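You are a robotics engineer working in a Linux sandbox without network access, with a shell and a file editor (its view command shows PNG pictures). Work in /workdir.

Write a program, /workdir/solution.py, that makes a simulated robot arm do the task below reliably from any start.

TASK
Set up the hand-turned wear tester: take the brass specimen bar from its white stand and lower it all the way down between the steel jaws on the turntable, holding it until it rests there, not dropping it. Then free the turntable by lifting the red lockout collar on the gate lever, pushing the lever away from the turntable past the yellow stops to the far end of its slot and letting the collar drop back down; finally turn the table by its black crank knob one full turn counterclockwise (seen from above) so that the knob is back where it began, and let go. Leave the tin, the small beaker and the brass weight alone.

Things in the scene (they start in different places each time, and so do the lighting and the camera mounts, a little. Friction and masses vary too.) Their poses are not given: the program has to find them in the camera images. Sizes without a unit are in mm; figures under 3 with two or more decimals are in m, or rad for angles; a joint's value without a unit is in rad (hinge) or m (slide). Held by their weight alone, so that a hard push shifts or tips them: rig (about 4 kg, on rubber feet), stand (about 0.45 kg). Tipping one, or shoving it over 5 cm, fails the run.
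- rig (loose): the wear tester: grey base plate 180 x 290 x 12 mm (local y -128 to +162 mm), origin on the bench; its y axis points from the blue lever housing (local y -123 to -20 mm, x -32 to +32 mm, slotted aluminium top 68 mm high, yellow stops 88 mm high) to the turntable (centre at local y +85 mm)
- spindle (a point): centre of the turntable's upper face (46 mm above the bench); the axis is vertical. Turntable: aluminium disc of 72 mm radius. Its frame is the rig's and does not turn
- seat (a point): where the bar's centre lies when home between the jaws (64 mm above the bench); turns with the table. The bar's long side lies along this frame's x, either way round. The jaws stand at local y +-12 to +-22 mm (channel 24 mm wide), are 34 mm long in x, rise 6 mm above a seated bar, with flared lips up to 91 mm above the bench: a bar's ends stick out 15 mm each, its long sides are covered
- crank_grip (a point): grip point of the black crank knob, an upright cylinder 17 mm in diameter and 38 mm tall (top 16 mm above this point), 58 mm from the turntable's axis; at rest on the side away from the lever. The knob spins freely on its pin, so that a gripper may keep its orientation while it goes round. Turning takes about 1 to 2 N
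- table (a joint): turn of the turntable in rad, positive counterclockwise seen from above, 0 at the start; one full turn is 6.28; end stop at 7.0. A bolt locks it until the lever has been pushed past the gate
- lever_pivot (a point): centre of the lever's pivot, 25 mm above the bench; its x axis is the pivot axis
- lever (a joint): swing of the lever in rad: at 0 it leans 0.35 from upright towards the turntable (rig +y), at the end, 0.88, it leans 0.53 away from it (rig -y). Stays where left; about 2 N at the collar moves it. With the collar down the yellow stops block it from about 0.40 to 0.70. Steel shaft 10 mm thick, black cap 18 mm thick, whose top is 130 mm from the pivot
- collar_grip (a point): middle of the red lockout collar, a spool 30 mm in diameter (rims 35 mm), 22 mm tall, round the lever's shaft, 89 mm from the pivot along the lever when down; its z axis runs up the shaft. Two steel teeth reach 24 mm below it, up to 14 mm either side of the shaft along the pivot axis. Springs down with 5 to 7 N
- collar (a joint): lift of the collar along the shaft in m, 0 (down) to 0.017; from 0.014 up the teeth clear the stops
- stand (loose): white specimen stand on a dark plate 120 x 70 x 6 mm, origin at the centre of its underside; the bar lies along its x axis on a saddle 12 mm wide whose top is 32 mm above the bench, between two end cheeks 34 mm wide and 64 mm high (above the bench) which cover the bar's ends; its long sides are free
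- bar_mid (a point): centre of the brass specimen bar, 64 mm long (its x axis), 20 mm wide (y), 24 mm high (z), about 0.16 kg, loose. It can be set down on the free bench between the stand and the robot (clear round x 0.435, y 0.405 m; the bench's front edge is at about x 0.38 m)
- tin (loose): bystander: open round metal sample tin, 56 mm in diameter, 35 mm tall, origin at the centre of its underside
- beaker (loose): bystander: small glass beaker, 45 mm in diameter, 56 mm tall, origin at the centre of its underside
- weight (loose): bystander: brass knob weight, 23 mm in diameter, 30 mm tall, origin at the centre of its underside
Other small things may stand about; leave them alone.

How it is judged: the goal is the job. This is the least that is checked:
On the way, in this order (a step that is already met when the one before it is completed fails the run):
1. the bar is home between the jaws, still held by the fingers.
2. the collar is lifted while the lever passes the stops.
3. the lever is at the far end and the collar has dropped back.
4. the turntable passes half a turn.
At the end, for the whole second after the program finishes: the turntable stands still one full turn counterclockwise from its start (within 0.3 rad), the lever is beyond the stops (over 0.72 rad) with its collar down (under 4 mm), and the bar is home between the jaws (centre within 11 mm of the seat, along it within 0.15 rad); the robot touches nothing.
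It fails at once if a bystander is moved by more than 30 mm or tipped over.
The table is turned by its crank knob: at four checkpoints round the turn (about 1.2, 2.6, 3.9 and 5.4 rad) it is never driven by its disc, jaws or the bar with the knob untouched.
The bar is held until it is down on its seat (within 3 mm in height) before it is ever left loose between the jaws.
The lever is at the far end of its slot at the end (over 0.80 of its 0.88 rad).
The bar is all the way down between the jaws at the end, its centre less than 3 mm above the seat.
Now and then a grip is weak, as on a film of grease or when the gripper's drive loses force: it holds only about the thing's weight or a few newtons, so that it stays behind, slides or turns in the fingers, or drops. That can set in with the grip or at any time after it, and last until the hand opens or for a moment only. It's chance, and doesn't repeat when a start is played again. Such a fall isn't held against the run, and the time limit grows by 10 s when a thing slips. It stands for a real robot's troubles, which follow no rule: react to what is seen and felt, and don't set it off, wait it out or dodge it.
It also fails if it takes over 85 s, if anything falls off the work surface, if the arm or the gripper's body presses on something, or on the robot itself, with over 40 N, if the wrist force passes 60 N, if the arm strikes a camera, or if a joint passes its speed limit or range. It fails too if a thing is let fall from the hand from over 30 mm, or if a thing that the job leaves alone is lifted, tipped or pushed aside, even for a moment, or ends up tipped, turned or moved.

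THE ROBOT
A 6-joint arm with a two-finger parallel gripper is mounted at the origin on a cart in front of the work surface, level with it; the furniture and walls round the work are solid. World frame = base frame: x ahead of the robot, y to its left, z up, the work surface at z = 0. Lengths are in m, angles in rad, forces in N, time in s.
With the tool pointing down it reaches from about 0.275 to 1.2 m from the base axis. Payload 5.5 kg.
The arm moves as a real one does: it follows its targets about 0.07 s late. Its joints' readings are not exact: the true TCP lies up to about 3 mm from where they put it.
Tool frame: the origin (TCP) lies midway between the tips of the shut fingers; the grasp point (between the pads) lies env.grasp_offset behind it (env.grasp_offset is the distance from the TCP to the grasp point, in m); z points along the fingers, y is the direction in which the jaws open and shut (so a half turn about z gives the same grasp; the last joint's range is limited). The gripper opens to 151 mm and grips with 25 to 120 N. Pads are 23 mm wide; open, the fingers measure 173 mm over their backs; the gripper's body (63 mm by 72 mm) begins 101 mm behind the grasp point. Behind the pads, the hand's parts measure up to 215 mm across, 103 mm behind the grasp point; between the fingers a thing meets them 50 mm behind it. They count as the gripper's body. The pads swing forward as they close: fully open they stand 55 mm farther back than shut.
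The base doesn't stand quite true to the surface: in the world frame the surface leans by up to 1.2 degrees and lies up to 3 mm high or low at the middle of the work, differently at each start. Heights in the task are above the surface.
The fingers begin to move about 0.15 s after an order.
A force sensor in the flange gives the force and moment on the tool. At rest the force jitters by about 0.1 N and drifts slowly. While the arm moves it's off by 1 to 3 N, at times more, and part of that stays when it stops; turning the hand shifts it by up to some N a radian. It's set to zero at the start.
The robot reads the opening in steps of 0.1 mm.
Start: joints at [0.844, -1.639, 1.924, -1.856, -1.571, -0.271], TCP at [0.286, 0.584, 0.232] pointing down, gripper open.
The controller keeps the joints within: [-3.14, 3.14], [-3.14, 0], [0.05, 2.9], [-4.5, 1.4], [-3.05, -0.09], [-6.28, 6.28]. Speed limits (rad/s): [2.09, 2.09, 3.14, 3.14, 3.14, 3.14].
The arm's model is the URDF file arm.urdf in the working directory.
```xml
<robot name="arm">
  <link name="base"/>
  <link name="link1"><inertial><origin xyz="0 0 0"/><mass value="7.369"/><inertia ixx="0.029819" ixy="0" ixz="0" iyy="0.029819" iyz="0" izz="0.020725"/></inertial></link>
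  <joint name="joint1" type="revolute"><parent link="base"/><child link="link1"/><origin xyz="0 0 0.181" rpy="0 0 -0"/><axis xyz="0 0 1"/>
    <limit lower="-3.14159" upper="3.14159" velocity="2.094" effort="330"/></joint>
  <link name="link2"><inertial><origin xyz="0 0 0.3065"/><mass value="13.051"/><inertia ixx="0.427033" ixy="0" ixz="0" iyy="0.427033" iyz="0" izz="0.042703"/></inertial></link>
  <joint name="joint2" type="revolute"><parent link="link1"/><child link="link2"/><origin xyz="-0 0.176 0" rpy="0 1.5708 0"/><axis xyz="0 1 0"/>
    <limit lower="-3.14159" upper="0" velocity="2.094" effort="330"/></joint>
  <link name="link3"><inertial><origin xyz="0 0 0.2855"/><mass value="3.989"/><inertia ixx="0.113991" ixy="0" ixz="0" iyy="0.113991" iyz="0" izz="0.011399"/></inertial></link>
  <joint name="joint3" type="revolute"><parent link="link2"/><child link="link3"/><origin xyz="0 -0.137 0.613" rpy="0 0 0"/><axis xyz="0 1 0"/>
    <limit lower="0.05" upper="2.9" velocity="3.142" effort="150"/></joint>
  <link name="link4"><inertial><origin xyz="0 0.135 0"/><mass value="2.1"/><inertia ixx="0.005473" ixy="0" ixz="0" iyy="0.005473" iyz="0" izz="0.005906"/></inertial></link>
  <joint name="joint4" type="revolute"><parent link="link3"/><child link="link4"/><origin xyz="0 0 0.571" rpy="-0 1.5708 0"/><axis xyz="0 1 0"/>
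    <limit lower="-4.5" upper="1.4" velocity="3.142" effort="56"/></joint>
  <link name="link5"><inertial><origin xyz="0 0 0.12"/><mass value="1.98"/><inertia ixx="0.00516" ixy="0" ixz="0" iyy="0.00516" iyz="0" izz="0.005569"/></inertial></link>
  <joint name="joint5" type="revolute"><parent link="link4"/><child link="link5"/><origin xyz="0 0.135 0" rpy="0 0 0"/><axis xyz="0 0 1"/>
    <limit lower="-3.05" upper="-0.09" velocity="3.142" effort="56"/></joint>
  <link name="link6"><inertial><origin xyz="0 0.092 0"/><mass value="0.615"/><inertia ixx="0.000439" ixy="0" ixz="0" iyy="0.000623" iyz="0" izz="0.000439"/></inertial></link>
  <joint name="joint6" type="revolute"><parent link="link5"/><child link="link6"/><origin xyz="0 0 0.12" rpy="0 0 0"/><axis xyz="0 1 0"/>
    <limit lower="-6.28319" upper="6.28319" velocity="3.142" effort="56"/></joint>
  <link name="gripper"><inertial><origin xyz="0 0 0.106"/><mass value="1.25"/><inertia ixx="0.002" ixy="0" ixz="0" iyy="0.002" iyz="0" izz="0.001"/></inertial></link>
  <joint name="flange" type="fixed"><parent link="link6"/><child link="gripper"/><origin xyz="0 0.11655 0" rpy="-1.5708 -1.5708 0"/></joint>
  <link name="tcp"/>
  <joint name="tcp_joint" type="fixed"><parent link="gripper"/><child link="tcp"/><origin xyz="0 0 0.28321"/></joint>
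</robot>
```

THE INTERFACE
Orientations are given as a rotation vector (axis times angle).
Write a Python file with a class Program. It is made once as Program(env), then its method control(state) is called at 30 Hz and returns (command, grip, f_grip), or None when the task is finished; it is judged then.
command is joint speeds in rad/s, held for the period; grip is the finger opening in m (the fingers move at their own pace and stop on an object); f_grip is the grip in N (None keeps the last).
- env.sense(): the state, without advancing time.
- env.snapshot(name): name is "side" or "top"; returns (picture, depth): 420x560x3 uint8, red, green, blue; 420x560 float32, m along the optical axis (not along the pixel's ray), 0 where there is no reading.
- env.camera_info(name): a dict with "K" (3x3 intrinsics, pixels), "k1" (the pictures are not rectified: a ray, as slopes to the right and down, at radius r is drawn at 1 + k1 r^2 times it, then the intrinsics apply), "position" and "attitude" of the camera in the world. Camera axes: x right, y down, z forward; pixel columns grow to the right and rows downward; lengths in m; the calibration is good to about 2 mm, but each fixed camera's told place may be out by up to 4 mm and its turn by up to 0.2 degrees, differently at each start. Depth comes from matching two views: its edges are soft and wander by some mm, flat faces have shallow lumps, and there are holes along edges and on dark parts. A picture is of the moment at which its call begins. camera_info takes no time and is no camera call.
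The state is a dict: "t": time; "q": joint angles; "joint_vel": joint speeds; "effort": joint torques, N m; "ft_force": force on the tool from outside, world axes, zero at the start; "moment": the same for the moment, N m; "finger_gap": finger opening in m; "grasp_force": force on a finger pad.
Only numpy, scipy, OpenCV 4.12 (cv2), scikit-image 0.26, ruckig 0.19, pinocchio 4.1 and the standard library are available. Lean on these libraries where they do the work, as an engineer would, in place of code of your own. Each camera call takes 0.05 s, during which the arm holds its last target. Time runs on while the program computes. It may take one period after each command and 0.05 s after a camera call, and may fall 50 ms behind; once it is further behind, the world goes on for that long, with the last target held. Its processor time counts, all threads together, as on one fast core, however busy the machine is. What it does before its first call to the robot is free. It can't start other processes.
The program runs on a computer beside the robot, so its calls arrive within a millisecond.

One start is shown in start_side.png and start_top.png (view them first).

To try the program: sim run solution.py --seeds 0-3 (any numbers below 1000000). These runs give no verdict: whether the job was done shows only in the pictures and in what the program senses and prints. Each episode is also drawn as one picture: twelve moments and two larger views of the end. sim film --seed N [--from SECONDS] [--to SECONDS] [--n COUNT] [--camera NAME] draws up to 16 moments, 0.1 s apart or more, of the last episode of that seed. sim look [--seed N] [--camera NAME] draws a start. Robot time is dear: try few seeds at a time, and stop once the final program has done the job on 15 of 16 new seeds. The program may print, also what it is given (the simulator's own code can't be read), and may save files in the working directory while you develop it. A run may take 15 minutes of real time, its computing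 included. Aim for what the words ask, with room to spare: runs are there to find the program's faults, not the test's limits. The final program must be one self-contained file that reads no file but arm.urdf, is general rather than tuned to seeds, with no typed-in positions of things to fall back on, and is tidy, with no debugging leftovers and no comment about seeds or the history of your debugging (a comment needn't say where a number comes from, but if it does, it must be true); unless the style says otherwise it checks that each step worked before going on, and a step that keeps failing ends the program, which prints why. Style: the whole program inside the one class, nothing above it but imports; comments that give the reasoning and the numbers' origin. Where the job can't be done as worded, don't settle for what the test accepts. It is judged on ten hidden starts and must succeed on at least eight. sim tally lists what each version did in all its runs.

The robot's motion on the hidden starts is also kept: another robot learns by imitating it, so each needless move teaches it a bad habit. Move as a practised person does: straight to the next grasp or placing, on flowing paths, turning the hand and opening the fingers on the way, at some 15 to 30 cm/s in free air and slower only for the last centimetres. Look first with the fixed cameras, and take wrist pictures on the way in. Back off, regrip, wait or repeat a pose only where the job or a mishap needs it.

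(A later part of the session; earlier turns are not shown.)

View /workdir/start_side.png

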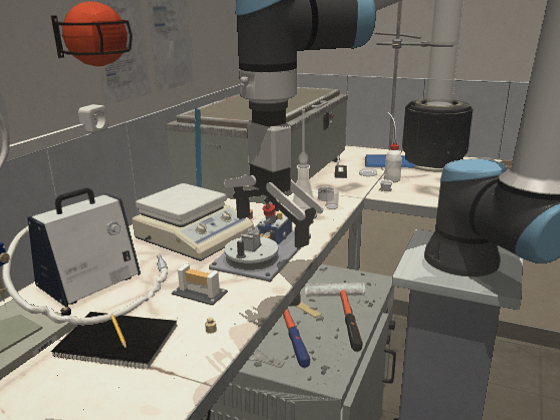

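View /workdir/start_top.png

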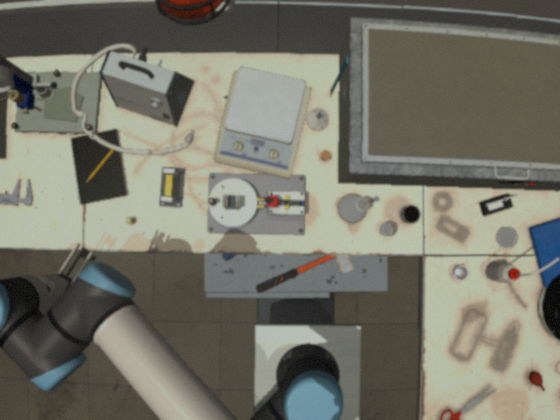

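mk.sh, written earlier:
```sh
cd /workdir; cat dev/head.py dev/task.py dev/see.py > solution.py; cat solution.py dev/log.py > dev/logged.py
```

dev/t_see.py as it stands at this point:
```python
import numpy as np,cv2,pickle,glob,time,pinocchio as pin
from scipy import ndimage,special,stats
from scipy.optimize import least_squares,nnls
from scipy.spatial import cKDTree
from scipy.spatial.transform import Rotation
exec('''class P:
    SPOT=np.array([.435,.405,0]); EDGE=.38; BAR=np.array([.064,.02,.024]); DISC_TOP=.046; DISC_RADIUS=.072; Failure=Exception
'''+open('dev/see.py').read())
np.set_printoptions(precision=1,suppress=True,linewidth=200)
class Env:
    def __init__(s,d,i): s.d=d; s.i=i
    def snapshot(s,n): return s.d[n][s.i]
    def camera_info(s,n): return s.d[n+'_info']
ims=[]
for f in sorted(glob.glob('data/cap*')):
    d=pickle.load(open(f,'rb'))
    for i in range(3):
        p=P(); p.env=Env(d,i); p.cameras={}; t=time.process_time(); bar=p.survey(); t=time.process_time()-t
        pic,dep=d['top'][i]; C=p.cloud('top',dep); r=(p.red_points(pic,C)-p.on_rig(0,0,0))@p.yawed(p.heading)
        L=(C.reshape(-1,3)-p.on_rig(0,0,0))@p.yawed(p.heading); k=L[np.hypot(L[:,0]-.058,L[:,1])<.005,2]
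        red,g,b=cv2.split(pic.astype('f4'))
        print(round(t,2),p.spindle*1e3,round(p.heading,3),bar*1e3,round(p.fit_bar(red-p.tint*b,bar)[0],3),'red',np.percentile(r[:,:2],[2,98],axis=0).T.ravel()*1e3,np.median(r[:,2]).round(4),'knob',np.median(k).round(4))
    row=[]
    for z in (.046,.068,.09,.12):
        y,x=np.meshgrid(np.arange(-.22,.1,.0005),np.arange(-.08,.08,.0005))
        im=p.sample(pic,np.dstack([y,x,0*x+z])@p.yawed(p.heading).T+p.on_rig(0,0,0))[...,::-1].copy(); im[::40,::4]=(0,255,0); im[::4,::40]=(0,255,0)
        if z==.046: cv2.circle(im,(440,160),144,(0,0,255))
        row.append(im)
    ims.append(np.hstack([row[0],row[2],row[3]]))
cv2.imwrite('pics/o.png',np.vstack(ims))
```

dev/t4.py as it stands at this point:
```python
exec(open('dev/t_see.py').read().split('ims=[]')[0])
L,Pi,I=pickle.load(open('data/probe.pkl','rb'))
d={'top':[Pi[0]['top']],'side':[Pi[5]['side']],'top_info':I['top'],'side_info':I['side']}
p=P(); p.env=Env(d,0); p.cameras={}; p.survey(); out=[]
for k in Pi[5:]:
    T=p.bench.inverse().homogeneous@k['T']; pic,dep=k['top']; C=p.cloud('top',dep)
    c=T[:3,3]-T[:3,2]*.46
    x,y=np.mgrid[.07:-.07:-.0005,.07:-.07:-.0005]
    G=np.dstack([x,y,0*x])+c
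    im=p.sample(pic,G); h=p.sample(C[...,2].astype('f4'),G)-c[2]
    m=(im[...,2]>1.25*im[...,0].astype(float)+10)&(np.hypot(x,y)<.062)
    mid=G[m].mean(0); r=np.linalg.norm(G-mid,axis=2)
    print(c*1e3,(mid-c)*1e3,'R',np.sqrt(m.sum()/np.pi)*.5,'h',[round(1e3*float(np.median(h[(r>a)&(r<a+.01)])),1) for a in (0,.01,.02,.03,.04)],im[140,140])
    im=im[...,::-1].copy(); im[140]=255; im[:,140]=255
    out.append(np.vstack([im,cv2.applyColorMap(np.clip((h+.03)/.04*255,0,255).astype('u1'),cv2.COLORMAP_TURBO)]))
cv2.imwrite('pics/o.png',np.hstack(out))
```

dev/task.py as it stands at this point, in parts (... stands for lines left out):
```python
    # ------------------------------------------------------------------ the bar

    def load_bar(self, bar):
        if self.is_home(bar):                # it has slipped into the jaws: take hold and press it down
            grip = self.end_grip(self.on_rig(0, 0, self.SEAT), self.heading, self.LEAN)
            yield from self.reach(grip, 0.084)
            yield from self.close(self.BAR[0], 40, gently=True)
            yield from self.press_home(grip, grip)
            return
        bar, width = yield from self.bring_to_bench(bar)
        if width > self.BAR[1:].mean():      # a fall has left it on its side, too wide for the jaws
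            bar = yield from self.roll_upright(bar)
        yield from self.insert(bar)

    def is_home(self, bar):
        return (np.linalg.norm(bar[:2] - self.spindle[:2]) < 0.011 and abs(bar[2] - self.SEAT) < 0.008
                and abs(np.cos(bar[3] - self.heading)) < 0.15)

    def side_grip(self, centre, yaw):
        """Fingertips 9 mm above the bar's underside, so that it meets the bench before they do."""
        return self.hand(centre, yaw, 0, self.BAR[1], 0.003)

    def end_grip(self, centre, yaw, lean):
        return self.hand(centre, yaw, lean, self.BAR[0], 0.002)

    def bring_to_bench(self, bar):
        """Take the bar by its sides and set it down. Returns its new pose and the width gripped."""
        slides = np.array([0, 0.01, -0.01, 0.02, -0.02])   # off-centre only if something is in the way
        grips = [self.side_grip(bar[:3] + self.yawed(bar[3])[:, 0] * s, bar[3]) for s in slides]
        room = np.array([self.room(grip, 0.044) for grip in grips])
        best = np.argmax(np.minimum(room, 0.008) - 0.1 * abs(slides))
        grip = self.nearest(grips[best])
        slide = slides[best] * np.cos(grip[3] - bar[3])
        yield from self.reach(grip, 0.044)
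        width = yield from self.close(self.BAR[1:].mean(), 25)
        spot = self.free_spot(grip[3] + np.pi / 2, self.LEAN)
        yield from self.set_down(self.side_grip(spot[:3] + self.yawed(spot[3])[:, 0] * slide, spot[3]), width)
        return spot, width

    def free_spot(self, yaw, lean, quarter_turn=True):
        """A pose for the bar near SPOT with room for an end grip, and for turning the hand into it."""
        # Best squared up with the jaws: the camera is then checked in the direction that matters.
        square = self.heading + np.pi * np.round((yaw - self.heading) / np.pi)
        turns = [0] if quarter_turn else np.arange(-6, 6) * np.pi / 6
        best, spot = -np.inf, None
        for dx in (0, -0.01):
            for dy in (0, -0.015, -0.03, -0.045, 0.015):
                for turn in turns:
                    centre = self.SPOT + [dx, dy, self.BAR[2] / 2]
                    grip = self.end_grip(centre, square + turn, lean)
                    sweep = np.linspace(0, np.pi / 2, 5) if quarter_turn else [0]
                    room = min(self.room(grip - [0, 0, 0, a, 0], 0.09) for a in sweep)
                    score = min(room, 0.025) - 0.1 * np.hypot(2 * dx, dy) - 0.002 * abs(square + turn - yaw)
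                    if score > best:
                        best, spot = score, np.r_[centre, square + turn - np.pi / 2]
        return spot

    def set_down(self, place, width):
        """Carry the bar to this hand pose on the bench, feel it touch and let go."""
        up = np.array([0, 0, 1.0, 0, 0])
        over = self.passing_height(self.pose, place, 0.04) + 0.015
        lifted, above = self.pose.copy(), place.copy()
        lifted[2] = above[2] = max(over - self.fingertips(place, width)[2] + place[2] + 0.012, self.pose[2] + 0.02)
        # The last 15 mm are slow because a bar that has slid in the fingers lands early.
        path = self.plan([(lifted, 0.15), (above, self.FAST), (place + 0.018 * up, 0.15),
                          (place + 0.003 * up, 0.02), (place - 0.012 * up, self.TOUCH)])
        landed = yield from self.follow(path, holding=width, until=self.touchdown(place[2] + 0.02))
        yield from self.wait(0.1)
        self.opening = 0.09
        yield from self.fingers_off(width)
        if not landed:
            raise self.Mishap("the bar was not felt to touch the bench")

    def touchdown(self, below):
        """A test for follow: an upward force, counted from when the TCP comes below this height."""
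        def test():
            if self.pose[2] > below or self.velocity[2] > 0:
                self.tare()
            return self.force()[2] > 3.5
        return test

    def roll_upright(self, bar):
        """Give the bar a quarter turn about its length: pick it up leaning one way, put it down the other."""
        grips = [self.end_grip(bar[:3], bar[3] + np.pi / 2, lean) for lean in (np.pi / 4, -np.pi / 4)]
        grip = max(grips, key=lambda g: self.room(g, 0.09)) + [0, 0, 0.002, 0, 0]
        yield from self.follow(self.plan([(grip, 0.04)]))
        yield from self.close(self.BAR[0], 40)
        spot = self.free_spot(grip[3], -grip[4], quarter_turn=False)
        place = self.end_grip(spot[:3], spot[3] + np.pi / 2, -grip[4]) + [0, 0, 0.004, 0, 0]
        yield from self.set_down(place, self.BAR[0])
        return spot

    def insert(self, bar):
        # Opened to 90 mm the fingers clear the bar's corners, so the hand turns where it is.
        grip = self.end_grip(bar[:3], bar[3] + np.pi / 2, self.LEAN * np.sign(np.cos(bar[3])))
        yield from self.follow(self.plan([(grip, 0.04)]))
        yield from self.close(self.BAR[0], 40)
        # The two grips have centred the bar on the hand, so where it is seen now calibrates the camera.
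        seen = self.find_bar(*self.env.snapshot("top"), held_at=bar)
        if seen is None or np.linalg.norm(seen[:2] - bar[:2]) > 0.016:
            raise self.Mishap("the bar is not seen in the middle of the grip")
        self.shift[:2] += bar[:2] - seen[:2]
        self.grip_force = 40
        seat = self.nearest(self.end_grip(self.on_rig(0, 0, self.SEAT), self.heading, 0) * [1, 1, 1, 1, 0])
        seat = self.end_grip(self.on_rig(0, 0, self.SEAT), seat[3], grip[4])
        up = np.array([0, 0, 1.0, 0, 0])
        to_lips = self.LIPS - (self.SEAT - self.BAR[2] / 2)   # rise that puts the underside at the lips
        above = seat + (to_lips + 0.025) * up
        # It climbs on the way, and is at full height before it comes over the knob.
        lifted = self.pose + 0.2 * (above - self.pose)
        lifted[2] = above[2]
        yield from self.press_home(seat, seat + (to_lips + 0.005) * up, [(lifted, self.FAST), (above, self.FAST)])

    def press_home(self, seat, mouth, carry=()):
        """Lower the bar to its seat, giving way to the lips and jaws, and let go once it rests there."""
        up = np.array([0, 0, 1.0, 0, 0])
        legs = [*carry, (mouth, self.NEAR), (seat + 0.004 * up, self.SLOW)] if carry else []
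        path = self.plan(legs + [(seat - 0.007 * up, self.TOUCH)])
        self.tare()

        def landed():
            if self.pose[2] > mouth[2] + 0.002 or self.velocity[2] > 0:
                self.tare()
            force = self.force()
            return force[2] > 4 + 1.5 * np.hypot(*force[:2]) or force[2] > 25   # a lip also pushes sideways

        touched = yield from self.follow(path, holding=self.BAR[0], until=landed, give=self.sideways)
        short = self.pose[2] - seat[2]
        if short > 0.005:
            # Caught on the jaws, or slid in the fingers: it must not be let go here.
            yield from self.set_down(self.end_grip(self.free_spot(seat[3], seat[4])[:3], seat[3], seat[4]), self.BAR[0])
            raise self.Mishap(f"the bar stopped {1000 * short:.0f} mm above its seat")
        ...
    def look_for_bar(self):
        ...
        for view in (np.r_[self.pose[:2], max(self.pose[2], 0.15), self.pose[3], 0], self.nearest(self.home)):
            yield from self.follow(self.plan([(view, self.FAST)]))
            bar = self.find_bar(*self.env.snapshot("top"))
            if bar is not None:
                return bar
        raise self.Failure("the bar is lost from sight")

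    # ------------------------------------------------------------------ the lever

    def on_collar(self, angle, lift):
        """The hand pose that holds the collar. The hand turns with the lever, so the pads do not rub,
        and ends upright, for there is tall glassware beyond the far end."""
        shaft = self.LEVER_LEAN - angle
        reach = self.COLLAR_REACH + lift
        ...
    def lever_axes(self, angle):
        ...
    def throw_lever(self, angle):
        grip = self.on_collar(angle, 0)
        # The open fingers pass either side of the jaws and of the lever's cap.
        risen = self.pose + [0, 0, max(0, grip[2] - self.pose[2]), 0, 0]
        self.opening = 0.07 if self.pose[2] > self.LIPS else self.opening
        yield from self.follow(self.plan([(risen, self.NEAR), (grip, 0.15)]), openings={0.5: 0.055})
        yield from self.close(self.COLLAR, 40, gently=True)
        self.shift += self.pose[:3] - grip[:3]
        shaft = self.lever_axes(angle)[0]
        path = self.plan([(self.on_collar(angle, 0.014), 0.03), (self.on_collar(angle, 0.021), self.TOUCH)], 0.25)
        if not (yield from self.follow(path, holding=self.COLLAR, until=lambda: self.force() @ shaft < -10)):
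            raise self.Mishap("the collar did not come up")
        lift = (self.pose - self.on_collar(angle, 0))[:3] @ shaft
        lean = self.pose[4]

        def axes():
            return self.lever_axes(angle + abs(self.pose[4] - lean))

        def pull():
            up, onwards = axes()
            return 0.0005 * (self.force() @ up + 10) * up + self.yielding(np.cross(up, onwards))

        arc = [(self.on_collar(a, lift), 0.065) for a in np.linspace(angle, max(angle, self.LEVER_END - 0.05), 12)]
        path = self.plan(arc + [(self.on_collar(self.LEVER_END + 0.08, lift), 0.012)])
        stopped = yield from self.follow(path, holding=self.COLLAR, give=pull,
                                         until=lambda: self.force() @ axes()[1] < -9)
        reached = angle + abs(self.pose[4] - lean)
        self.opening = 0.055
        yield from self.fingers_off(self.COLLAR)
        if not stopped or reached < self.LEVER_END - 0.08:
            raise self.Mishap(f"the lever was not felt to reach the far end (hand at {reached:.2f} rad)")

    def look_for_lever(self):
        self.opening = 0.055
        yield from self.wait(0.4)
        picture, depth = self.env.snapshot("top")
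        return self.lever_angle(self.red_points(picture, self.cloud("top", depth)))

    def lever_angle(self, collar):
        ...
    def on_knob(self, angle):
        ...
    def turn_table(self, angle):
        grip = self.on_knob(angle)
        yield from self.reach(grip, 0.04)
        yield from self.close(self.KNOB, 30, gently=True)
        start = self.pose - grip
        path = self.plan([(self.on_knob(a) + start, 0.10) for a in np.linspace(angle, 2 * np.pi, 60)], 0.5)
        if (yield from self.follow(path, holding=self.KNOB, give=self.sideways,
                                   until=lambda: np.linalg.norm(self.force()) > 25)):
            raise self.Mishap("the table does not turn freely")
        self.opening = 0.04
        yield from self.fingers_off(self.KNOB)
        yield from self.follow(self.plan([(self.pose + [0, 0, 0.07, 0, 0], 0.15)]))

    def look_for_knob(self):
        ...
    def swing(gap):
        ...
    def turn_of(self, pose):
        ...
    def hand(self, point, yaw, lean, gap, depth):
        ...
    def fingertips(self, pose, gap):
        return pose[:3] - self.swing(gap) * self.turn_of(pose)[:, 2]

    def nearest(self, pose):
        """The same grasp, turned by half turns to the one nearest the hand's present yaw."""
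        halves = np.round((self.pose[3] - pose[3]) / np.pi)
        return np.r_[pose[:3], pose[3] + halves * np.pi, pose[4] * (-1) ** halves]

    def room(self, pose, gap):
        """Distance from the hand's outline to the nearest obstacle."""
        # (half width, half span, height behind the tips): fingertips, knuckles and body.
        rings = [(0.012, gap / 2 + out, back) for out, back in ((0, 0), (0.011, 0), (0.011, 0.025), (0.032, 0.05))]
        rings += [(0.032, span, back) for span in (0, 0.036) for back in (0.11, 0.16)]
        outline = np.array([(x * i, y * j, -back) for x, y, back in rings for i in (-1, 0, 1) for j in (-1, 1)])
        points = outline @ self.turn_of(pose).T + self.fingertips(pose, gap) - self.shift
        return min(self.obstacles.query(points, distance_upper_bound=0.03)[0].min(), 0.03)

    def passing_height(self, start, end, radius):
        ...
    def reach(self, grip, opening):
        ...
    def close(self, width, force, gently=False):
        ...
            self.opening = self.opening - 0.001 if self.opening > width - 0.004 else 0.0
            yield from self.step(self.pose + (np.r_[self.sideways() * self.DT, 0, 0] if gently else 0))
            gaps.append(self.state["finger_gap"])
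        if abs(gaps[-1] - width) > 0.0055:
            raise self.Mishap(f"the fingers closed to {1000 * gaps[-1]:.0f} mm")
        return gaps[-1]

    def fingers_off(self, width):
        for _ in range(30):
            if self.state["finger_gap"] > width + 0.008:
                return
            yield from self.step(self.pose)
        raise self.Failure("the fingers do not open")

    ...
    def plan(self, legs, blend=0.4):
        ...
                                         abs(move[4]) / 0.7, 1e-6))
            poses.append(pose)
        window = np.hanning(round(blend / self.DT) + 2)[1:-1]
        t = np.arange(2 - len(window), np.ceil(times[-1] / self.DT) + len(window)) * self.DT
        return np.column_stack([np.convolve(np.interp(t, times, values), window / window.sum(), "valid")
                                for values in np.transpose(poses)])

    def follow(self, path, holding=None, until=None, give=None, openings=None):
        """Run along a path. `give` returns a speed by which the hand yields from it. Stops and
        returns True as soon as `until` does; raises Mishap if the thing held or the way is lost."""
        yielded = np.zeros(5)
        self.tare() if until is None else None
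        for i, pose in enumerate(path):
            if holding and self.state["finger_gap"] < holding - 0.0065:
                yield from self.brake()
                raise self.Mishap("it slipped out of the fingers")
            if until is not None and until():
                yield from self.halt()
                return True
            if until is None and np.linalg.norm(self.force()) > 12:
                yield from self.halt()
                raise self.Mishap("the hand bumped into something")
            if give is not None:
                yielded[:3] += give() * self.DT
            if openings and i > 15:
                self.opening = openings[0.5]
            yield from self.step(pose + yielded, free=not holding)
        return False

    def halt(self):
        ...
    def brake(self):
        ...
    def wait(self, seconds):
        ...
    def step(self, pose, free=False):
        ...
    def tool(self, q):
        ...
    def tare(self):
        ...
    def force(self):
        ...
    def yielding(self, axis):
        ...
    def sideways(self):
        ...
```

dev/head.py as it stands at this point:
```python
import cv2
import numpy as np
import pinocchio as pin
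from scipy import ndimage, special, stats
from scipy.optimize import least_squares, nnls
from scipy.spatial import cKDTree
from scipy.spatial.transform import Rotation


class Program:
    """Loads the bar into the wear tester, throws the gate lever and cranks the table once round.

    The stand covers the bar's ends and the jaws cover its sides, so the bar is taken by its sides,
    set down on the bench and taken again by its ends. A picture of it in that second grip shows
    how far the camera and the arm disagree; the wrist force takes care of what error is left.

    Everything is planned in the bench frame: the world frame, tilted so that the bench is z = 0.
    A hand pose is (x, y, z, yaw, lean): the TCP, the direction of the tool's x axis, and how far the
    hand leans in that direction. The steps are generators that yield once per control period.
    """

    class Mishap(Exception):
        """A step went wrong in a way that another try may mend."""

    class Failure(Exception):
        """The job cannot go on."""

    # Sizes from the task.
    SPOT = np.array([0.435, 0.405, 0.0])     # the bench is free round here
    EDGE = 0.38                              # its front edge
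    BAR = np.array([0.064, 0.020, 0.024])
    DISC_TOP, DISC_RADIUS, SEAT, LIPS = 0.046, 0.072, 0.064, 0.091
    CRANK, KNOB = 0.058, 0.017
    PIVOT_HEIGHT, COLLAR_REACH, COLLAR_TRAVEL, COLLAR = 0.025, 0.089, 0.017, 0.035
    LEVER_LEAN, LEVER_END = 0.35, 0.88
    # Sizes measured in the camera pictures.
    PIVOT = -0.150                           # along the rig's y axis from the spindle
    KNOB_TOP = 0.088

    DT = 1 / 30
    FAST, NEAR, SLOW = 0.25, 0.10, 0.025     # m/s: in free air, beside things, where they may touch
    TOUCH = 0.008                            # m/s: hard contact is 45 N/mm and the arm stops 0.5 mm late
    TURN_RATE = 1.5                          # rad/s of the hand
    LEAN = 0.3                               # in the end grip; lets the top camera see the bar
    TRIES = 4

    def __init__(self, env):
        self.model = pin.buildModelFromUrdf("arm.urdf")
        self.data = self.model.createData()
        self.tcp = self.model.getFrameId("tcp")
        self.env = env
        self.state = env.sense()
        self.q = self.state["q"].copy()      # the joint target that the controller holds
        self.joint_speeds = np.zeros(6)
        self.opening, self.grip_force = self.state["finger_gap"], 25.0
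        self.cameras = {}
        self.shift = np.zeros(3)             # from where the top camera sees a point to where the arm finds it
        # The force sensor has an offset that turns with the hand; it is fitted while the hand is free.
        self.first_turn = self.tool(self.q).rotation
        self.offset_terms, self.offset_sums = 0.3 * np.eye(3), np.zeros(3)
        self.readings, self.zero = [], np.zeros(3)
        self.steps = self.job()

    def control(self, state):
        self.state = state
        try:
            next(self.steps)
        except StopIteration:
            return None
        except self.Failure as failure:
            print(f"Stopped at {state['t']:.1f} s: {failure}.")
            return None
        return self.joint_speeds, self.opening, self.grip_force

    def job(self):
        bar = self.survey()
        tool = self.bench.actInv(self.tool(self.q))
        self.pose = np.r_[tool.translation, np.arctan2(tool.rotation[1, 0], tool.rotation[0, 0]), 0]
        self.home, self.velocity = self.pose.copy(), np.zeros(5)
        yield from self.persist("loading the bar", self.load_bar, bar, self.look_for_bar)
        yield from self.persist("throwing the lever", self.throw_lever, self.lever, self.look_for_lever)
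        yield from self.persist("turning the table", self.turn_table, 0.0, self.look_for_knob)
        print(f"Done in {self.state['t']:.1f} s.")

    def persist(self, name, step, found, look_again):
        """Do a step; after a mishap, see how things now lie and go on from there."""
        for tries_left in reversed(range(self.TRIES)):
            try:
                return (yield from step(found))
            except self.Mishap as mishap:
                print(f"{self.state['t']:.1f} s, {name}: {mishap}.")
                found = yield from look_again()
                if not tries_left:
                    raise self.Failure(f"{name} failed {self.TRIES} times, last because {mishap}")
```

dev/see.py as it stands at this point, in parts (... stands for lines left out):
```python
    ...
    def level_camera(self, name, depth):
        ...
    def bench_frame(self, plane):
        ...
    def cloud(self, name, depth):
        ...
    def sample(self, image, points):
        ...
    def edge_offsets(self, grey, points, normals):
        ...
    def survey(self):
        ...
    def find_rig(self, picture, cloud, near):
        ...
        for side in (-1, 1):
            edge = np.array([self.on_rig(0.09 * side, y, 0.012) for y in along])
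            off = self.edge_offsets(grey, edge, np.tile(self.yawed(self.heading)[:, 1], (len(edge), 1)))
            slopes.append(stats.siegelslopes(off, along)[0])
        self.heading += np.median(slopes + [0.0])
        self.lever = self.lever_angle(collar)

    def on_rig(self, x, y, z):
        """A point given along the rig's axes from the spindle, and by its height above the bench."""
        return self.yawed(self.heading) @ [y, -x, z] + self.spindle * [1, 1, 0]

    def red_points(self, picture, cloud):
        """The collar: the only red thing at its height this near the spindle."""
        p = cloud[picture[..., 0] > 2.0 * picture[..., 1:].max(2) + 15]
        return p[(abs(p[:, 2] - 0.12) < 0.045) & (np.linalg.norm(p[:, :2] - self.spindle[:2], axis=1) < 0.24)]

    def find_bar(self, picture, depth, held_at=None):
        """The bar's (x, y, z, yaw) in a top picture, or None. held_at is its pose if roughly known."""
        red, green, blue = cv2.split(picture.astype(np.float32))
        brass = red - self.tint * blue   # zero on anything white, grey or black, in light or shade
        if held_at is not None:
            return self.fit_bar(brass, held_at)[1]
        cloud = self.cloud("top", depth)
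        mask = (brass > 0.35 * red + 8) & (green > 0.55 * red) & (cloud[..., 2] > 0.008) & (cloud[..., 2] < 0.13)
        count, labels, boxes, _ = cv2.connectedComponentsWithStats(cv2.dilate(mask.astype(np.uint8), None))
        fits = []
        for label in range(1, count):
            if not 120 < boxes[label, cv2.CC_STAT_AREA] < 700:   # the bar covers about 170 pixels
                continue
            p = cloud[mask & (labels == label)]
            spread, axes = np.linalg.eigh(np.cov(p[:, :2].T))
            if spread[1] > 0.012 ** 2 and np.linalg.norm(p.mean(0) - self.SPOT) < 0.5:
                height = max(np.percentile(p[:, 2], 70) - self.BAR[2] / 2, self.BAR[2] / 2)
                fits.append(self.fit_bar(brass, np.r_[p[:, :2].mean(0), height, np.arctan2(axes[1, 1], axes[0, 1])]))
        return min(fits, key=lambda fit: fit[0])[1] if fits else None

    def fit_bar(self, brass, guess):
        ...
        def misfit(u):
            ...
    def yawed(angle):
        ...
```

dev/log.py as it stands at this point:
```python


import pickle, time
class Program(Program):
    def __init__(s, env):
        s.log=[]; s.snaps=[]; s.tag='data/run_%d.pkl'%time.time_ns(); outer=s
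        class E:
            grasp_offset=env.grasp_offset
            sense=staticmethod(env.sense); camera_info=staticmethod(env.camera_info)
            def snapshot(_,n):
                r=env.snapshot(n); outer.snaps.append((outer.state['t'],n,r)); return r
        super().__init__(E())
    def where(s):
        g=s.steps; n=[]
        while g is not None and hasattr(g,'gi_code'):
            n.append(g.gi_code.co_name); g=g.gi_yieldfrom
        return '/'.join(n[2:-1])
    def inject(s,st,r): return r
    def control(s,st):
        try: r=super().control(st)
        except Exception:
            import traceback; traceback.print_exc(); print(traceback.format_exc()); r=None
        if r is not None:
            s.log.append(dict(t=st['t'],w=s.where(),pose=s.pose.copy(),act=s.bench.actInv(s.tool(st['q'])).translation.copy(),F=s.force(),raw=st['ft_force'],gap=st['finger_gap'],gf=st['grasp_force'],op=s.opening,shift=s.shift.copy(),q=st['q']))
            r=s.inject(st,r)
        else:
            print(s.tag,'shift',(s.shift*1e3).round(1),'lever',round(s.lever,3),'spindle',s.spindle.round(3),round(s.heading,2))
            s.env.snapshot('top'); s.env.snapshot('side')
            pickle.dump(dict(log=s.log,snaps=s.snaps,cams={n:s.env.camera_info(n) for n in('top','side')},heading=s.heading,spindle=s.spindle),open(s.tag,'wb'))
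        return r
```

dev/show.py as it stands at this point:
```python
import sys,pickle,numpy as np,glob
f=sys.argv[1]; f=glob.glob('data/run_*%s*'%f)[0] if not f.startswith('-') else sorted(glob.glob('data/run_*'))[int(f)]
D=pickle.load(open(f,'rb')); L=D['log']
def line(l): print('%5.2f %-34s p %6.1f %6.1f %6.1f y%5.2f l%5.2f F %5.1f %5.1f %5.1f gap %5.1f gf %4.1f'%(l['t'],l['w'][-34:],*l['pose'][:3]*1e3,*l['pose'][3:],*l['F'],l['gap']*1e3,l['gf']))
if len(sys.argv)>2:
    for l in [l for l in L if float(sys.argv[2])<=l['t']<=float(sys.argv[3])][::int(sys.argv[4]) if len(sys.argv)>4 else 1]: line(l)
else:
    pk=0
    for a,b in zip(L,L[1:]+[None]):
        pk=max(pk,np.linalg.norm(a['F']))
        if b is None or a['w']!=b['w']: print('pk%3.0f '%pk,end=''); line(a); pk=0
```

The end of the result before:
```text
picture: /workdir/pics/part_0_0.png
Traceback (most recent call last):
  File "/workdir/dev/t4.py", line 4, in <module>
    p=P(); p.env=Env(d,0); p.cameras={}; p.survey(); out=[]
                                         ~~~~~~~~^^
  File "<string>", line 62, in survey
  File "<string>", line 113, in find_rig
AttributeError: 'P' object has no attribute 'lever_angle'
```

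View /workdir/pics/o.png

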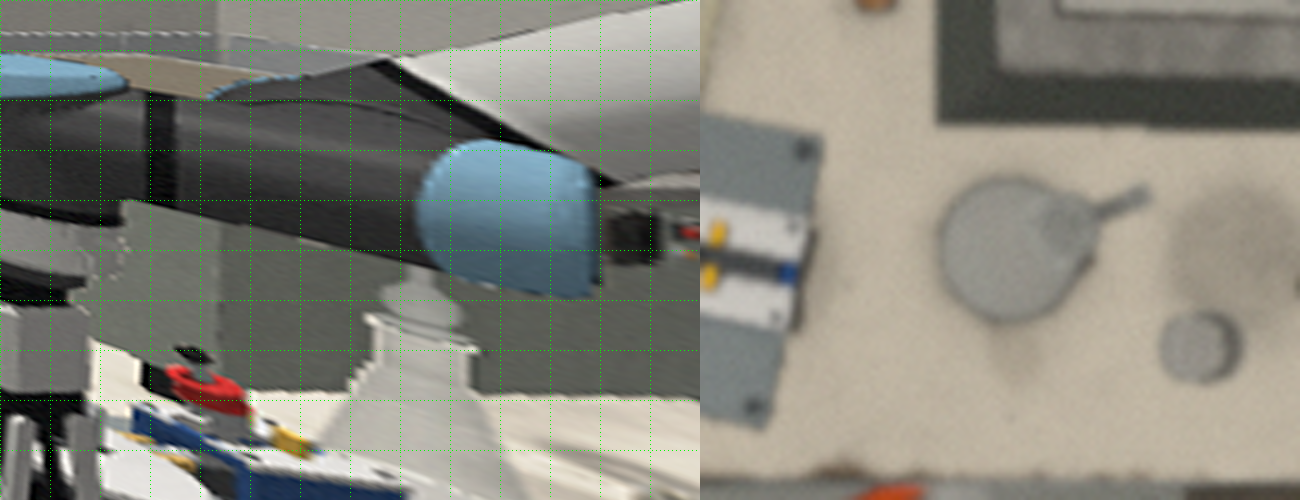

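```bash
cd /workdir; sed -i 's/Failure=Exception/Failure=Exception; lever_angle=lambda s,c:0/' dev/t_see.py; python3 dev/t4.py
```

View /workdir/pics/o.png

View /workdir/pics/part_0_0.png

```text
[434.8 410.2 472. ] [ 3. -9.  0.] R 43.588894349719936 h [-10.3, -9.8, -10.0, -10.9, -39.2] [102 143 164]
[434.8 410.2 472. ] [ 3. -9.  0.] R 43.58615580911454 h [-10.0, -9.3, -9.3, -10.8, -35.2] [102 143 165]
[434.8 411.2 557. ] [ 4.3 -9.4 -0. ] R 44.243040640164196 h [-10.0, -9.8, -9.4, -10.1, -47.7] [102 143 164]
[499.7 207.2 639.3] [-0.4 -3.9  0. ] R 43.31326461600091 h [-9.3, -9.2, -9.2, -9.6, -55.8] [107 148 171]
[499.8  57.4 660.9] [-1.1  1.8  0. ] R 43.18262255509954 h [-9.3, -9.2, -9.2, -9.8, -447.5] [104 146 167]
```

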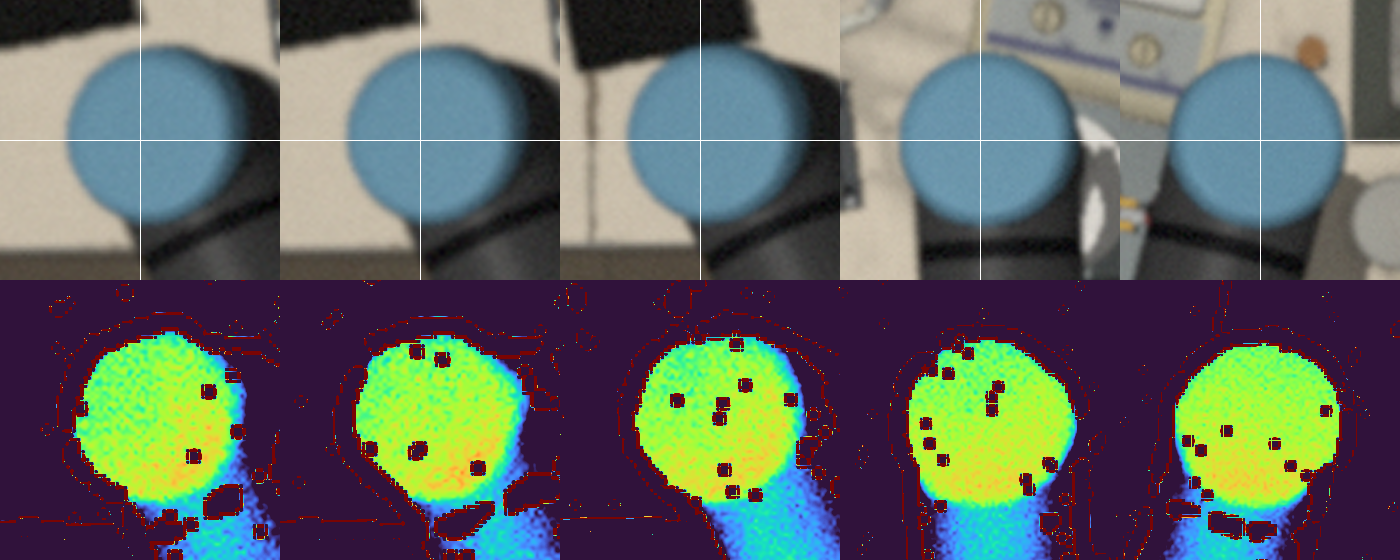

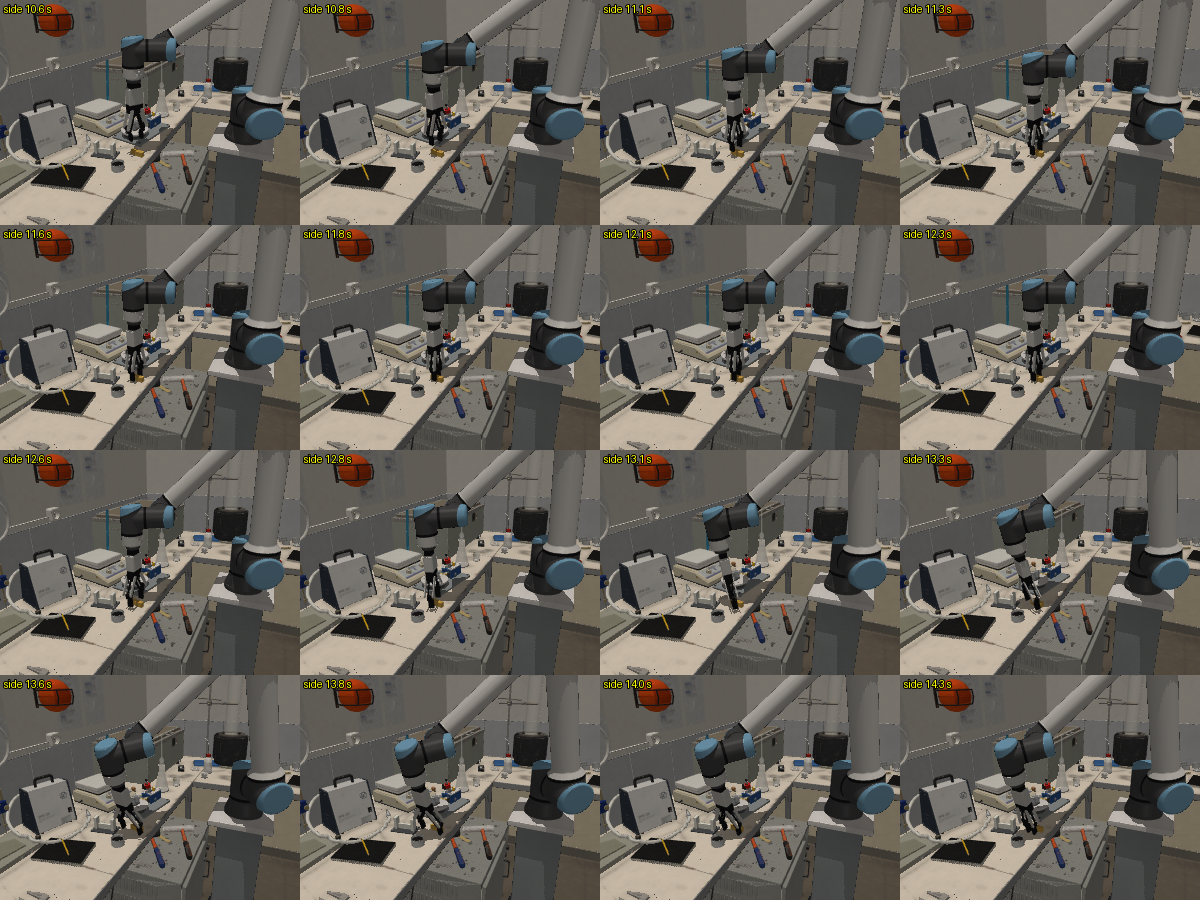

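```bash
cd /workdir; cat > dev/t4.py <<'E'
exec(open('dev/t_see.py').read().split('ims=[]')[0])
L,Pi,I=pickle.load(open('data/probe.pkl','rb'))
d={'top':[Pi[0]['top']],'side':[Pi[5]['side']],'top_info':I['top'],'side_info':I['side']}
p=P(); p.env=Env(d,0); p.cameras={}; p.survey(); out=[]
print('bench z in robot', (p.bench.actInv(np.array([.435,.405,.0071])))*1e3)
for k in Pi[5:]:
    T=p.bench.inverse().homogeneous@k['T']; pic,dep=k['top']; C=p.cloud('top',dep)
    c=T[:3,3]-T[:3,2]*.45
    x,y=np.mgrid[.06:-.06:-.001,.06:-.06:-.001]
    G=np.dstack([x,y,0*x])+c; core=np.hypot(x,y)<.025
    h=np.median(p.sample(C[...,2].astype('f4'),G)[core])-c[2]; G[...,2]+=h
    im=p.sample(pic.astype('f4'),G); ref=np.median(im[core],0)
    dd=np.linalg.norm(im-ref,axis=2)/np.linalg.norm(ref)
    for th in (.08,.12,.2):
        lab=ndimage.label(dd<th)[0]; m=ndimage.binary_fill_holes(lab==np.bincount(lab[core]).argmax())
        print((G[m].mean(0)-c)*1e3,round(np.sqrt(m.sum()/np.pi),1),end=' ')
    print()
E
python3 dev/t4.py
```

```text
bench z in robot [435.  405.    4.1]
[ 2.   0.5 -0.1] 38.1 [ 2.7  0.8 -0.1] 39.5 [ 3.7  0.5 -0.1] 41.5 
[1.9 0.2 0.7] 38.0 [2.7 0.6 0.7] 39.5 [3.6 0.2 0.7] 41.4 
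[2.1 0.2 0.4] 38.1 [2.8 0.6 0.4] 39.4 [3.1 0.3 0.4] 41.1 
[1.1 0.2 0.8] 37.8 [1.7 0.7 0.8] 39.2 [3.3 1.3 0.8] 41.8 
[0.9 1.2 0.8] 38.4 [1.4 1.1 0.8] 39.6 [3.7 1.4 0.8] 42.8
```

```bash
cd /workdir; python3 - <<'E'
import re
t=open('dev/task.py').read()
a=t.index('    def load_bar'); b=t.index('    # ------------------------------------------------------------------ the lever')
t=t[:a]+'''    def load_bar(self, bar):
        seat = self.on_rig(0, 0, self.SEAT)
        if self.is_home(bar):                # it has slipped into the jaws: take hold and press it down
            grip = self.nearest(self.end_grip(seat, self.heading))
            yield from self.reach(grip, 0.084)
            yield from self.close(self.BAR[0], 40)
            yield from self.press_home(grip, [])
            return
        bar, width = yield from self.bring_to_bench(bar)
        if width > self.BAR[1:].mean():      # a fall has left it on its side, too wide for the jaws
            bar = yield from self.roll_upright(bar)
        # Opened to 90 mm the fingers clear the bar's corners, so the hand turns where it is.
        yield from self.follow(self.plan([(self.end_grip(bar[:3], bar[3] + np.pi / 2), 0.04)]))
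        yield from self.close(self.BAR[0], 40)
        grip = self.nearest(self.end_grip(seat, self.heading))
        mouth = grip + (self.LIPS - self.SEAT + self.BAR[2] / 2) * self.UP   # underside level with the lips
        above = mouth + 0.025 * self.UP
        # It climbs on the way, and is at full height before it comes over the knob.
        lifted = self.pose + 0.15 * (above - self.pose)
        lifted[2] = above[2]
        yield from self.press_home(grip, [(lifted, self.FAST), (above, self.FAST), (mouth + 0.006 * self.UP, self.NEAR),
                                          (grip + 0.003 * self.UP, self.SLOW)])

    def is_home(self, bar):
        return (np.linalg.norm(bar[:2] - self.spindle[:2]) < 0.011 and abs(bar[2] - self.SEAT) < 0.008
                and abs(np.cos(bar[3] - self.heading)) < 0.15)

    def side_grip(self, centre, yaw):
        """Fingertips 8 mm above the bar's underside, so that it meets the bench before they do."""
        return self.hand(centre, yaw, 0, self.BAR[1], 0.004)

    def end_grip(self, centre, yaw, lean=0.0):
        """Fingertips 6 mm above the bar's underside; a leaning pad's corner hangs lower than its middle."""
        return self.hand(centre, yaw, lean, self.BAR[0], 0.006 - 0.0115 * abs(np.tan(lean)))

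    def bring_to_bench(self, bar):
        """Take the bar by its sides and set it down. Returns its new pose and the width gripped."""
        slides = np.array([0, 0.01, -0.01, 0.02, -0.02])   # off-centre only if something is in the way
        grips = [self.side_grip(bar[:3] + self.yawed(bar[3])[:, 0] * s, bar[3]) for s in slides]
        room = np.array([self.room(grip, 0.044) for grip in grips])
        grip = self.nearest(grips[np.argmax(np.minimum(room, 0.008) - 0.1 * abs(slides))])
        yield from self.reach(grip, 0.044)
        width = yield from self.close(self.BAR[1:].mean(), 25)
        self.calibrate()
        # Where the hand is on the bar, now that the camera's error is known. Across, the grip has centred it.
        along, _, high = (grip - self.side_grip(bar[:3], grip[3]))[:3] @ self.yawed(grip[3])
        spot = self.free_spot(grip[3] + np.pi / 2)
        yield from self.set_down(self.side_grip(spot[:3] + self.yawed(spot[3]) @ [along, 0, high], spot[3]), width)
        return spot, width

    def free_spot(self, yaw, lean=0.0):
        """A pose for the bar near SPOT with room for an end grip at about this yaw: upright, with room
        to turn into it from the side grip, or leaning, in whichever direction is free."""
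        square = self.heading + np.pi * np.round((yaw - self.heading) / np.pi)
        yaws, sweep = (yaw + np.arange(-4, 4) * np.pi / 4, [0]) if lean else ([square], np.linspace(0, np.pi / 2, 5))

        def merit(choice):
            dx, dy, turned = choice
            grip = self.end_grip(self.SPOT + [dx, dy, self.BAR[2] / 2], turned, lean)
            room = self.room([grip - [0, 0, 0, back, 0] for back in sweep], 0.09)
            return min(room, 0.025) - 0.1 * np.hypot(2 * dx, dy) - 0.002 * abs(turned - yaw)

        dx, dy, turned = max(itertools.product((0, -0.01), (0, -0.02, -0.04), yaws), key=merit)
        return np.r_[self.SPOT + [dx, dy, self.BAR[2] / 2], turned - np.pi / 2]

    def set_down(self, place, width):
        """Carry the bar to this hand pose on the bench, feel it touch and let go."""
        lifted, above = self.pose.copy(), place.copy()
        lifted[2] = above[2] = max(place[2] + self.passing_height(self.pose, place, 0.04) + 0.02, self.pose[2] + 0.025)
        # The last 15 mm are slow because a bar that has slid in the fingers lands early.
        path = self.plan([(lifted, 0.15), (above, self.FAST), (place + 0.017 * self.UP, 0.15),
                          (place + 0.003 * self.UP, self.SLOW), (place - 0.012 * self.UP, self.TOUCH)])
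        landed = yield from self.follow(path, holding=width, until=self.touchdown(place[2] + 0.022))
        yield from self.release(width, 0.09)
        if not landed:
            raise self.Mishap("the bar was not felt to touch the bench")

    def touchdown(self, below):
        """A test for follow: is the bar resting on something? The force is counted from when the
        TCP comes down past this height. A lip of the jaws does not count: it pushes sideways too."""
        def test():
            if self.velocity[2] >= 0 and self.pose[2] < below:
                return False
            if self.pose[2] >= below and np.linalg.norm(self.force()) < 8:
                self.tare()
            force = self.force()
            return force[2] > 4 + 1.2 * np.hypot(*force[:2]) or force[2] > 22
        return test

    def roll_upright(self, bar):
        """Give the bar a quarter turn about its length: pick it up leaning one way, put it down the other."""
        grips = [self.end_grip(bar[:3], bar[3] + np.pi / 2, lean) for lean in (np.pi / 4, -np.pi / 4)]
        grip = max(grips, key=lambda pose: self.room(pose, 0.09))
        yield from self.follow(self.plan([(grip, 0.04)]))
        yield from self.close(self.BAR[0], 40)
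        spot = self.free_spot(grip[3], -grip[4])
        # Lying on its side, its centre was 2 mm below the point gripped.
        off_centre = self.yawed(spot[3] + np.pi / 2)[:, 0] * -0.002 * np.sign(grip[4])
        yield from self.set_down(self.end_grip(spot[:3] + off_centre, spot[3] + np.pi / 2, -grip[4]), self.BAR[0])
        return spot

    def press_home(self, grip, approach):
        """Lower the bar to its seat, giving way to the lips and jaws, and let go once it rests there."""
        path = self.plan(approach + [(grip - 0.005 * self.UP, self.TOUCH)])
        touched = yield from self.follow(path, holding=self.BAR[0], give=self.sideways,
                                         until=self.touchdown(grip[2] + 0.048))
        short = self.pose[2] - grip[2]
        if short > 0.004:                    # caught on the jaws, or slid in the fingers: not to be let go here
            yield from self.set_down(self.end_grip(self.free_spot(grip[3])[:3], grip[3]), self.BAR[0])
            raise self.Mishap(f"the bar stopped {1000 * short:.0f} mm above its seat")
        self.shift[:2] += self.pose[:2] - grip[:2]
        yield from self.release(self.BAR[0], 0.078)
        if not touched:
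            raise self.Mishap("the bar was not felt to reach its seat")

    def look_for_bar(self):
        yield from self.let_go()
        for view in (np.r_[self.pose[:2], max(self.pose[2], 0.15), self.pose[3], 0], self.nearest(self.home)):
            yield from self.follow(self.plan([(view, self.FAST)]))
            bar = self.find_bar(*self.env.snapshot("top"))
            if bar is not None:
                return bar
        raise self.Failure("the bar is lost from sight")

'''+t[b:]
t=t.replace('''        self.opening = 0.055
        yield from self.fingers_off(self.COLLAR)
''','''        yield from self.release(self.COLLAR, 0.055)
''').replace('''        self.opening = 0.04
        yield from self.fingers_off(self.KNOB)
''','''        yield from self.release(self.KNOB, 0.04)
''').replace('''    def fingers_off(self, width):
''','''    def let_go(self):
        """After a mishap: open enough to be free of whatever is between the fingers."""
        gap = self.state["finger_gap"]
        yield from self.release(gap, min(max(self.opening, gap + 0.015, 0.044), 0.15))

    def release(self, width, opening):
        self.opening = opening
''').replace('''            if self.state["finger_gap"] > width + 0.008:
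''','''            if self.state["finger_gap"] > min(width + 0.008, opening - 0.002):
''')
t=t.replace('''    def room(self, pose, gap):
        """Distance from the hand's outline to the nearest obstacle."""''','''    def room(self, poses, gap):
        """Distance from the hand's outline, in one pose or several, to the nearest obstacle."""''')
t=t.replace('''        points = outline @ self.turn_of(pose).T + self.fingertips(pose, gap) - self.shift
''','''        points = [outline @ self.turn_of(pose).T + self.fingertips(pose, gap) - self.shift for pose in np.atleast_2d(poses)]
''')
a=t.index('        yielded = np.zeros(5)'); b=t.index('    def halt')
t=t[:a]+'''        if not holding:
            self.tare()
        yielded, progress = np.zeros(5), 0.0
        while progress <= len(path) - 1:
            load = np.linalg.norm(self.force())
            if holding and self.state["finger_gap"] < holding - 0.0065:
                yield from self.brake()
                raise self.Mishap("it slipped out of the fingers")
            if until is not None and until():
                yield from self.halt()
                return True
            if load > (35 if holding else 12):
                yield from self.halt()
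                raise self.Mishap("the hand met something unexpected")
            if give is not None:
                yielded[:3] += give() * self.DT
            if openings and progress > 15:
                self.opening = openings[0.5]
            i = int(progress)
            pose = path[i] + (progress - i) * (path[min(i + 1, len(path) - 1)] - path[i])
            yield from self.step(pose + yielded, free=not holding)
            # Under load it slows down, which gives the yielding time to work.
            progress += np.interp(load, (slow_at, slow_at + 8), (1, 0.15)) if give is not None else 1
        return False

'''+t[b:]
t=t.replace('give=None, openings=None)','give=None, openings=None, slow_at=4)').replace('give=pull,','give=pull, slow_at=14,').replace('holding=self.KNOB, give=self.sideways,','holding=self.KNOB, give=self.sideways, slow_at=10,')
open('dev/task.py','w').write(t)
h=open('dev/head.py').read()
h=h.replace('import cv2','import itertools\n\nimport cv2').replace('''    LEAN = 0.3                               # in the end grip; lets the top camera see the bar
''','''    UP = np.array([0, 0, 1.0, 0, 0])
''').replace('''    KNOB_TOP = 0.088
''','''    KNOB_TOP = 0.088
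    WRIST_CAP = 0.4544                       # from the TCP back to the flat top of the blue wrist cap
''')
open('dev/head.py','w').write(h)
s=open('dev/see.py').read()
s=s.replace('''    def on_rig(''','''    def calibrate(self):
        """Compare where the top camera sees the wrist's blue cap, which is on the tool's axis, with
        where the joints put it. The hand must be upright and still."""
        picture, depth = self.env.snapshot("top")
        cap = self.bench.actInv(self.tool(self.state["q"])).act(np.array([0, 0, -self.WRIST_CAP]))
        x, y = np.mgrid[-0.06:0.0605:0.001, -0.06:0.0605:0.001]
        grid, middle = cap + np.dstack([x, y, 0 * x]), np.hypot(x, y) < 0.025
        grid[..., 2] = np.median(self.sample(self.cloud("top", depth)[..., 2].copy(), grid)[middle])
        colours = self.sample(picture.astype(np.float32), grid)
        blue = np.median(colours[middle], axis=0)
        # Only the flat top is evenly lit; the cap's skirt is lopsided and must be left out.
        patches = ndimage.label(np.linalg.norm(colours - blue, axis=2) < 0.09 * np.linalg.norm(blue))[0]
        top = ndimage.binary_fill_holes(patches == np.bincount(patches[middle]).argmax())
        shift = cap - grid[top].mean(0)
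        if np.linalg.norm(shift) < 0.016 and 35 < np.sqrt(top.sum() / np.pi) < 43:   # its radius is 39 mm
            self.shift = shift
        else:
            print("The wrist cap is not seen clearly; relying on touch for the camera's error.")

    def on_rig(''').replace('picture, depth, held_at=None):','picture, depth):').replace(' held_at is its pose if roughly known.','').replace('''        if held_at is not None:
            return self.fit_bar(brass, held_at)[1]
''','')
open('dev/see.py','w').write(s)
l=open('dev/log.py').read()
l=l.replace("s.log=[]; s.snaps=[]; s.tag='data/run_%d.pkl'%time.time_ns(); outer=s","s.tag='data/run_%d.pkl'%time.time_ns(); outer=s; s.f=open(s.tag,'wb',buffering=0); print(s.tag[-10:-4])")
l=l.replace("outer.snaps.append((outer.state['t'],n,r))","pickle.dump(dict(snap=r,name=n,t=outer.state['t'],info=env.camera_info(n),q=outer.state['q']),outer.f)").replace("s.log.append(dict(","s.f.write(pickle.dumps(dict(").replace("q=st['q']))","q=st['q'],heading=s.heading,spindle=s.spindle)))")
l=l[:l.index("            pickle.dump(dict(log")]+"        return r\n"
l=l.replace("print(s.tag,'shift'","print('shift'")
open('dev/log.py','w').write(l)
w=open('dev/show.py').read()
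w=w.replace("D=pickle.load(open(f,'rb')); L=D['log']","from ld import load; L,S=load(f)")
open('dev/show.py','w').write(w)
open('dev/ld.py','w').write('''import pickle
def load(f):
    o=[]; h=open(f,'rb')
    try:
        while 1: o.append(pickle.load(h))
    except Exception: pass
    return [x for x in o if 'snap' not in x],[x for x in o if 'snap' in x]
''')
E
sh dev/mk.sh; sim run dev/logged.py --seeds 0; python3 dev/show.py -1
```

```text
seed 0: ran (29.17 s, 0.15 s of it while the program computed)
  peaks (forces smoothed over 0.04 s; joint_speed as a share of its limit): {'wrist_N': 20.13, 'joint_speed': 0.47}
  printed:
    221332
    Done in 27.8 s.
    shift [-2.5  0.9  5.1] lever 0.01 spindle [0.526 0.21  0.046] 1.36
seed 0 drawn, picture: /workdir/pics/film_7_0.png
1 run
pk  3  2.55 ad_bar/bring_to_bench/reach/follow p  570.6  428.5   39.0 y 0.11 l 0.00 F   0.1  -0.5  -0.6 gap  44.0 gf  0.0
pk  4  2.95 load_bar/bring_to_bench/close      p  570.6  428.5   39.0 y 0.11 l 0.00 F   0.0   0.2   2.5 gap  18.6 gf 26.4
pk  2  5.63 bar/bring_to_bench/set_down/follow p  434.8  385.3    6.1 y-0.21 l 0.00 F  -0.7  -0.2   0.9 gap  18.6 gf 25.8
pk 13  5.70 ring_to_bench/set_down/follow/halt p  434.8  385.3    6.7 y-0.21 l 0.00 F  -3.0  -1.3  12.8 gap  18.6 gf 27.4
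pk  3  5.93 ar/bring_to_bench/set_down/release p  434.8  385.3    6.7 y-0.21 l 0.00 F  -0.3  -0.1   2.8 gap  25.0 gf  0.0
pk  2  7.37 load_bar/follow                    p  432.5  385.8    4.4 y 1.36 l 0.00 F  -0.0   0.6   0.3 gap  90.0 gf  0.0
pk 44  7.80 load_bar/close                     p  432.5  385.8    4.4 y 1.36 l 0.00 F   0.5   0.6   4.1 gap  62.5 gf 44.5
pk  8 11.40 load_bar/press_home/follow         p  524.0  210.5   56.4 y 1.36 l 0.00 F  -3.6   1.1   7.2 gap  62.5 gf 44.6
pk 13 11.47 load_bar/press_home/follow/halt    p  524.0  210.5   56.9 y 1.36 l 0.00 F  -4.9   1.0  12.2 gap  62.6 gf 45.1
pk  6 11.70 load_bar/press_home/release        p  524.0  210.5   56.9 y 1.36 l 0.00 F  -1.6   1.5   1.3 gap  68.9 gf  0.0
pk  2 13.63 throw_lever/follow                 p  496.4   81.9  102.6 y 1.36 l 0.77 F   0.1  -0.9  -0.1 gap  55.0 gf  0.0
pk  1 13.73 throw_lever/close/wait             p  496.4   81.9  102.6 y 1.36 l 0.77 F   0.5  -0.7   0.7 gap  55.0 gf  0.0
pk  7 14.37 throw_lever/close                  p  496.4   82.0  102.6 y 1.36 l 0.77 F  -0.4   3.1   5.3 gap  31.6 gf 39.5
pk  9 15.53 throw_lever/follow                 p  497.7   88.1  120.2 y 1.36 l 0.77 F   2.5  -4.7  -7.6 gap  31.5 gf 40.9
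pk 17 15.60 throw_lever/follow/halt            p  497.6   87.9  119.7 y 1.36 l 0.77 F   4.5  -7.7 -14.9 gap  31.4 gf 41.7
pk 21 17.47 throw_lever/follow                 p  483.3   15.4  104.8 y 1.36 l-0.07 F   5.0  10.3  -8.9 gap  31.4 gf 43.0
pk 15 17.53 throw_lever/follow/halt            p  483.4   16.0  105.3 y 1.36 l-0.06 F   1.9  14.3  -1.5 gap  31.4 gf 43.8
pk 20 17.77 throw_lever/release                p  483.4   16.0  105.3 y 1.36 l-0.06 F  -0.9   1.0  -0.5 gap  37.8 gf  0.0
pk  9 19.77 turn_table/reach/follow            p  536.2  267.2   68.7 y 1.36 l 0.00 F  -1.5  -4.2   4.7 gap  40.0 gf  0.0
pk  7 19.87 turn_table/close/wait              p  536.2  267.2   68.7 y 1.36 l 0.00 F  -1.7  -4.6   5.1 gap  40.0 gf  0.0
pk  9 20.47 turn_table/close                   p  536.2  267.2   68.7 y 1.36 l 0.00 F  -0.9  -0.9   3.7 gap  14.8 gf 29.5
pk 16 26.63 turn_table/follow                  p  535.5  266.8   68.7 y 1.36 l 0.00 F   1.8   3.6  -0.0 gap  14.7 gf 30.8
pk  9 26.87 turn_table/release                 p  535.5  266.8   68.7 y 1.36 l 0.00 F  -0.3  -0.2  -0.8 gap  21.1 gf  0.0
pk  4 27.73 turn_table/follow                  p  535.5  266.8  138.7 y 1.36 l 0.00 F  -0.8  -0.8   2.8 gap  40.0 gf  0.0
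```

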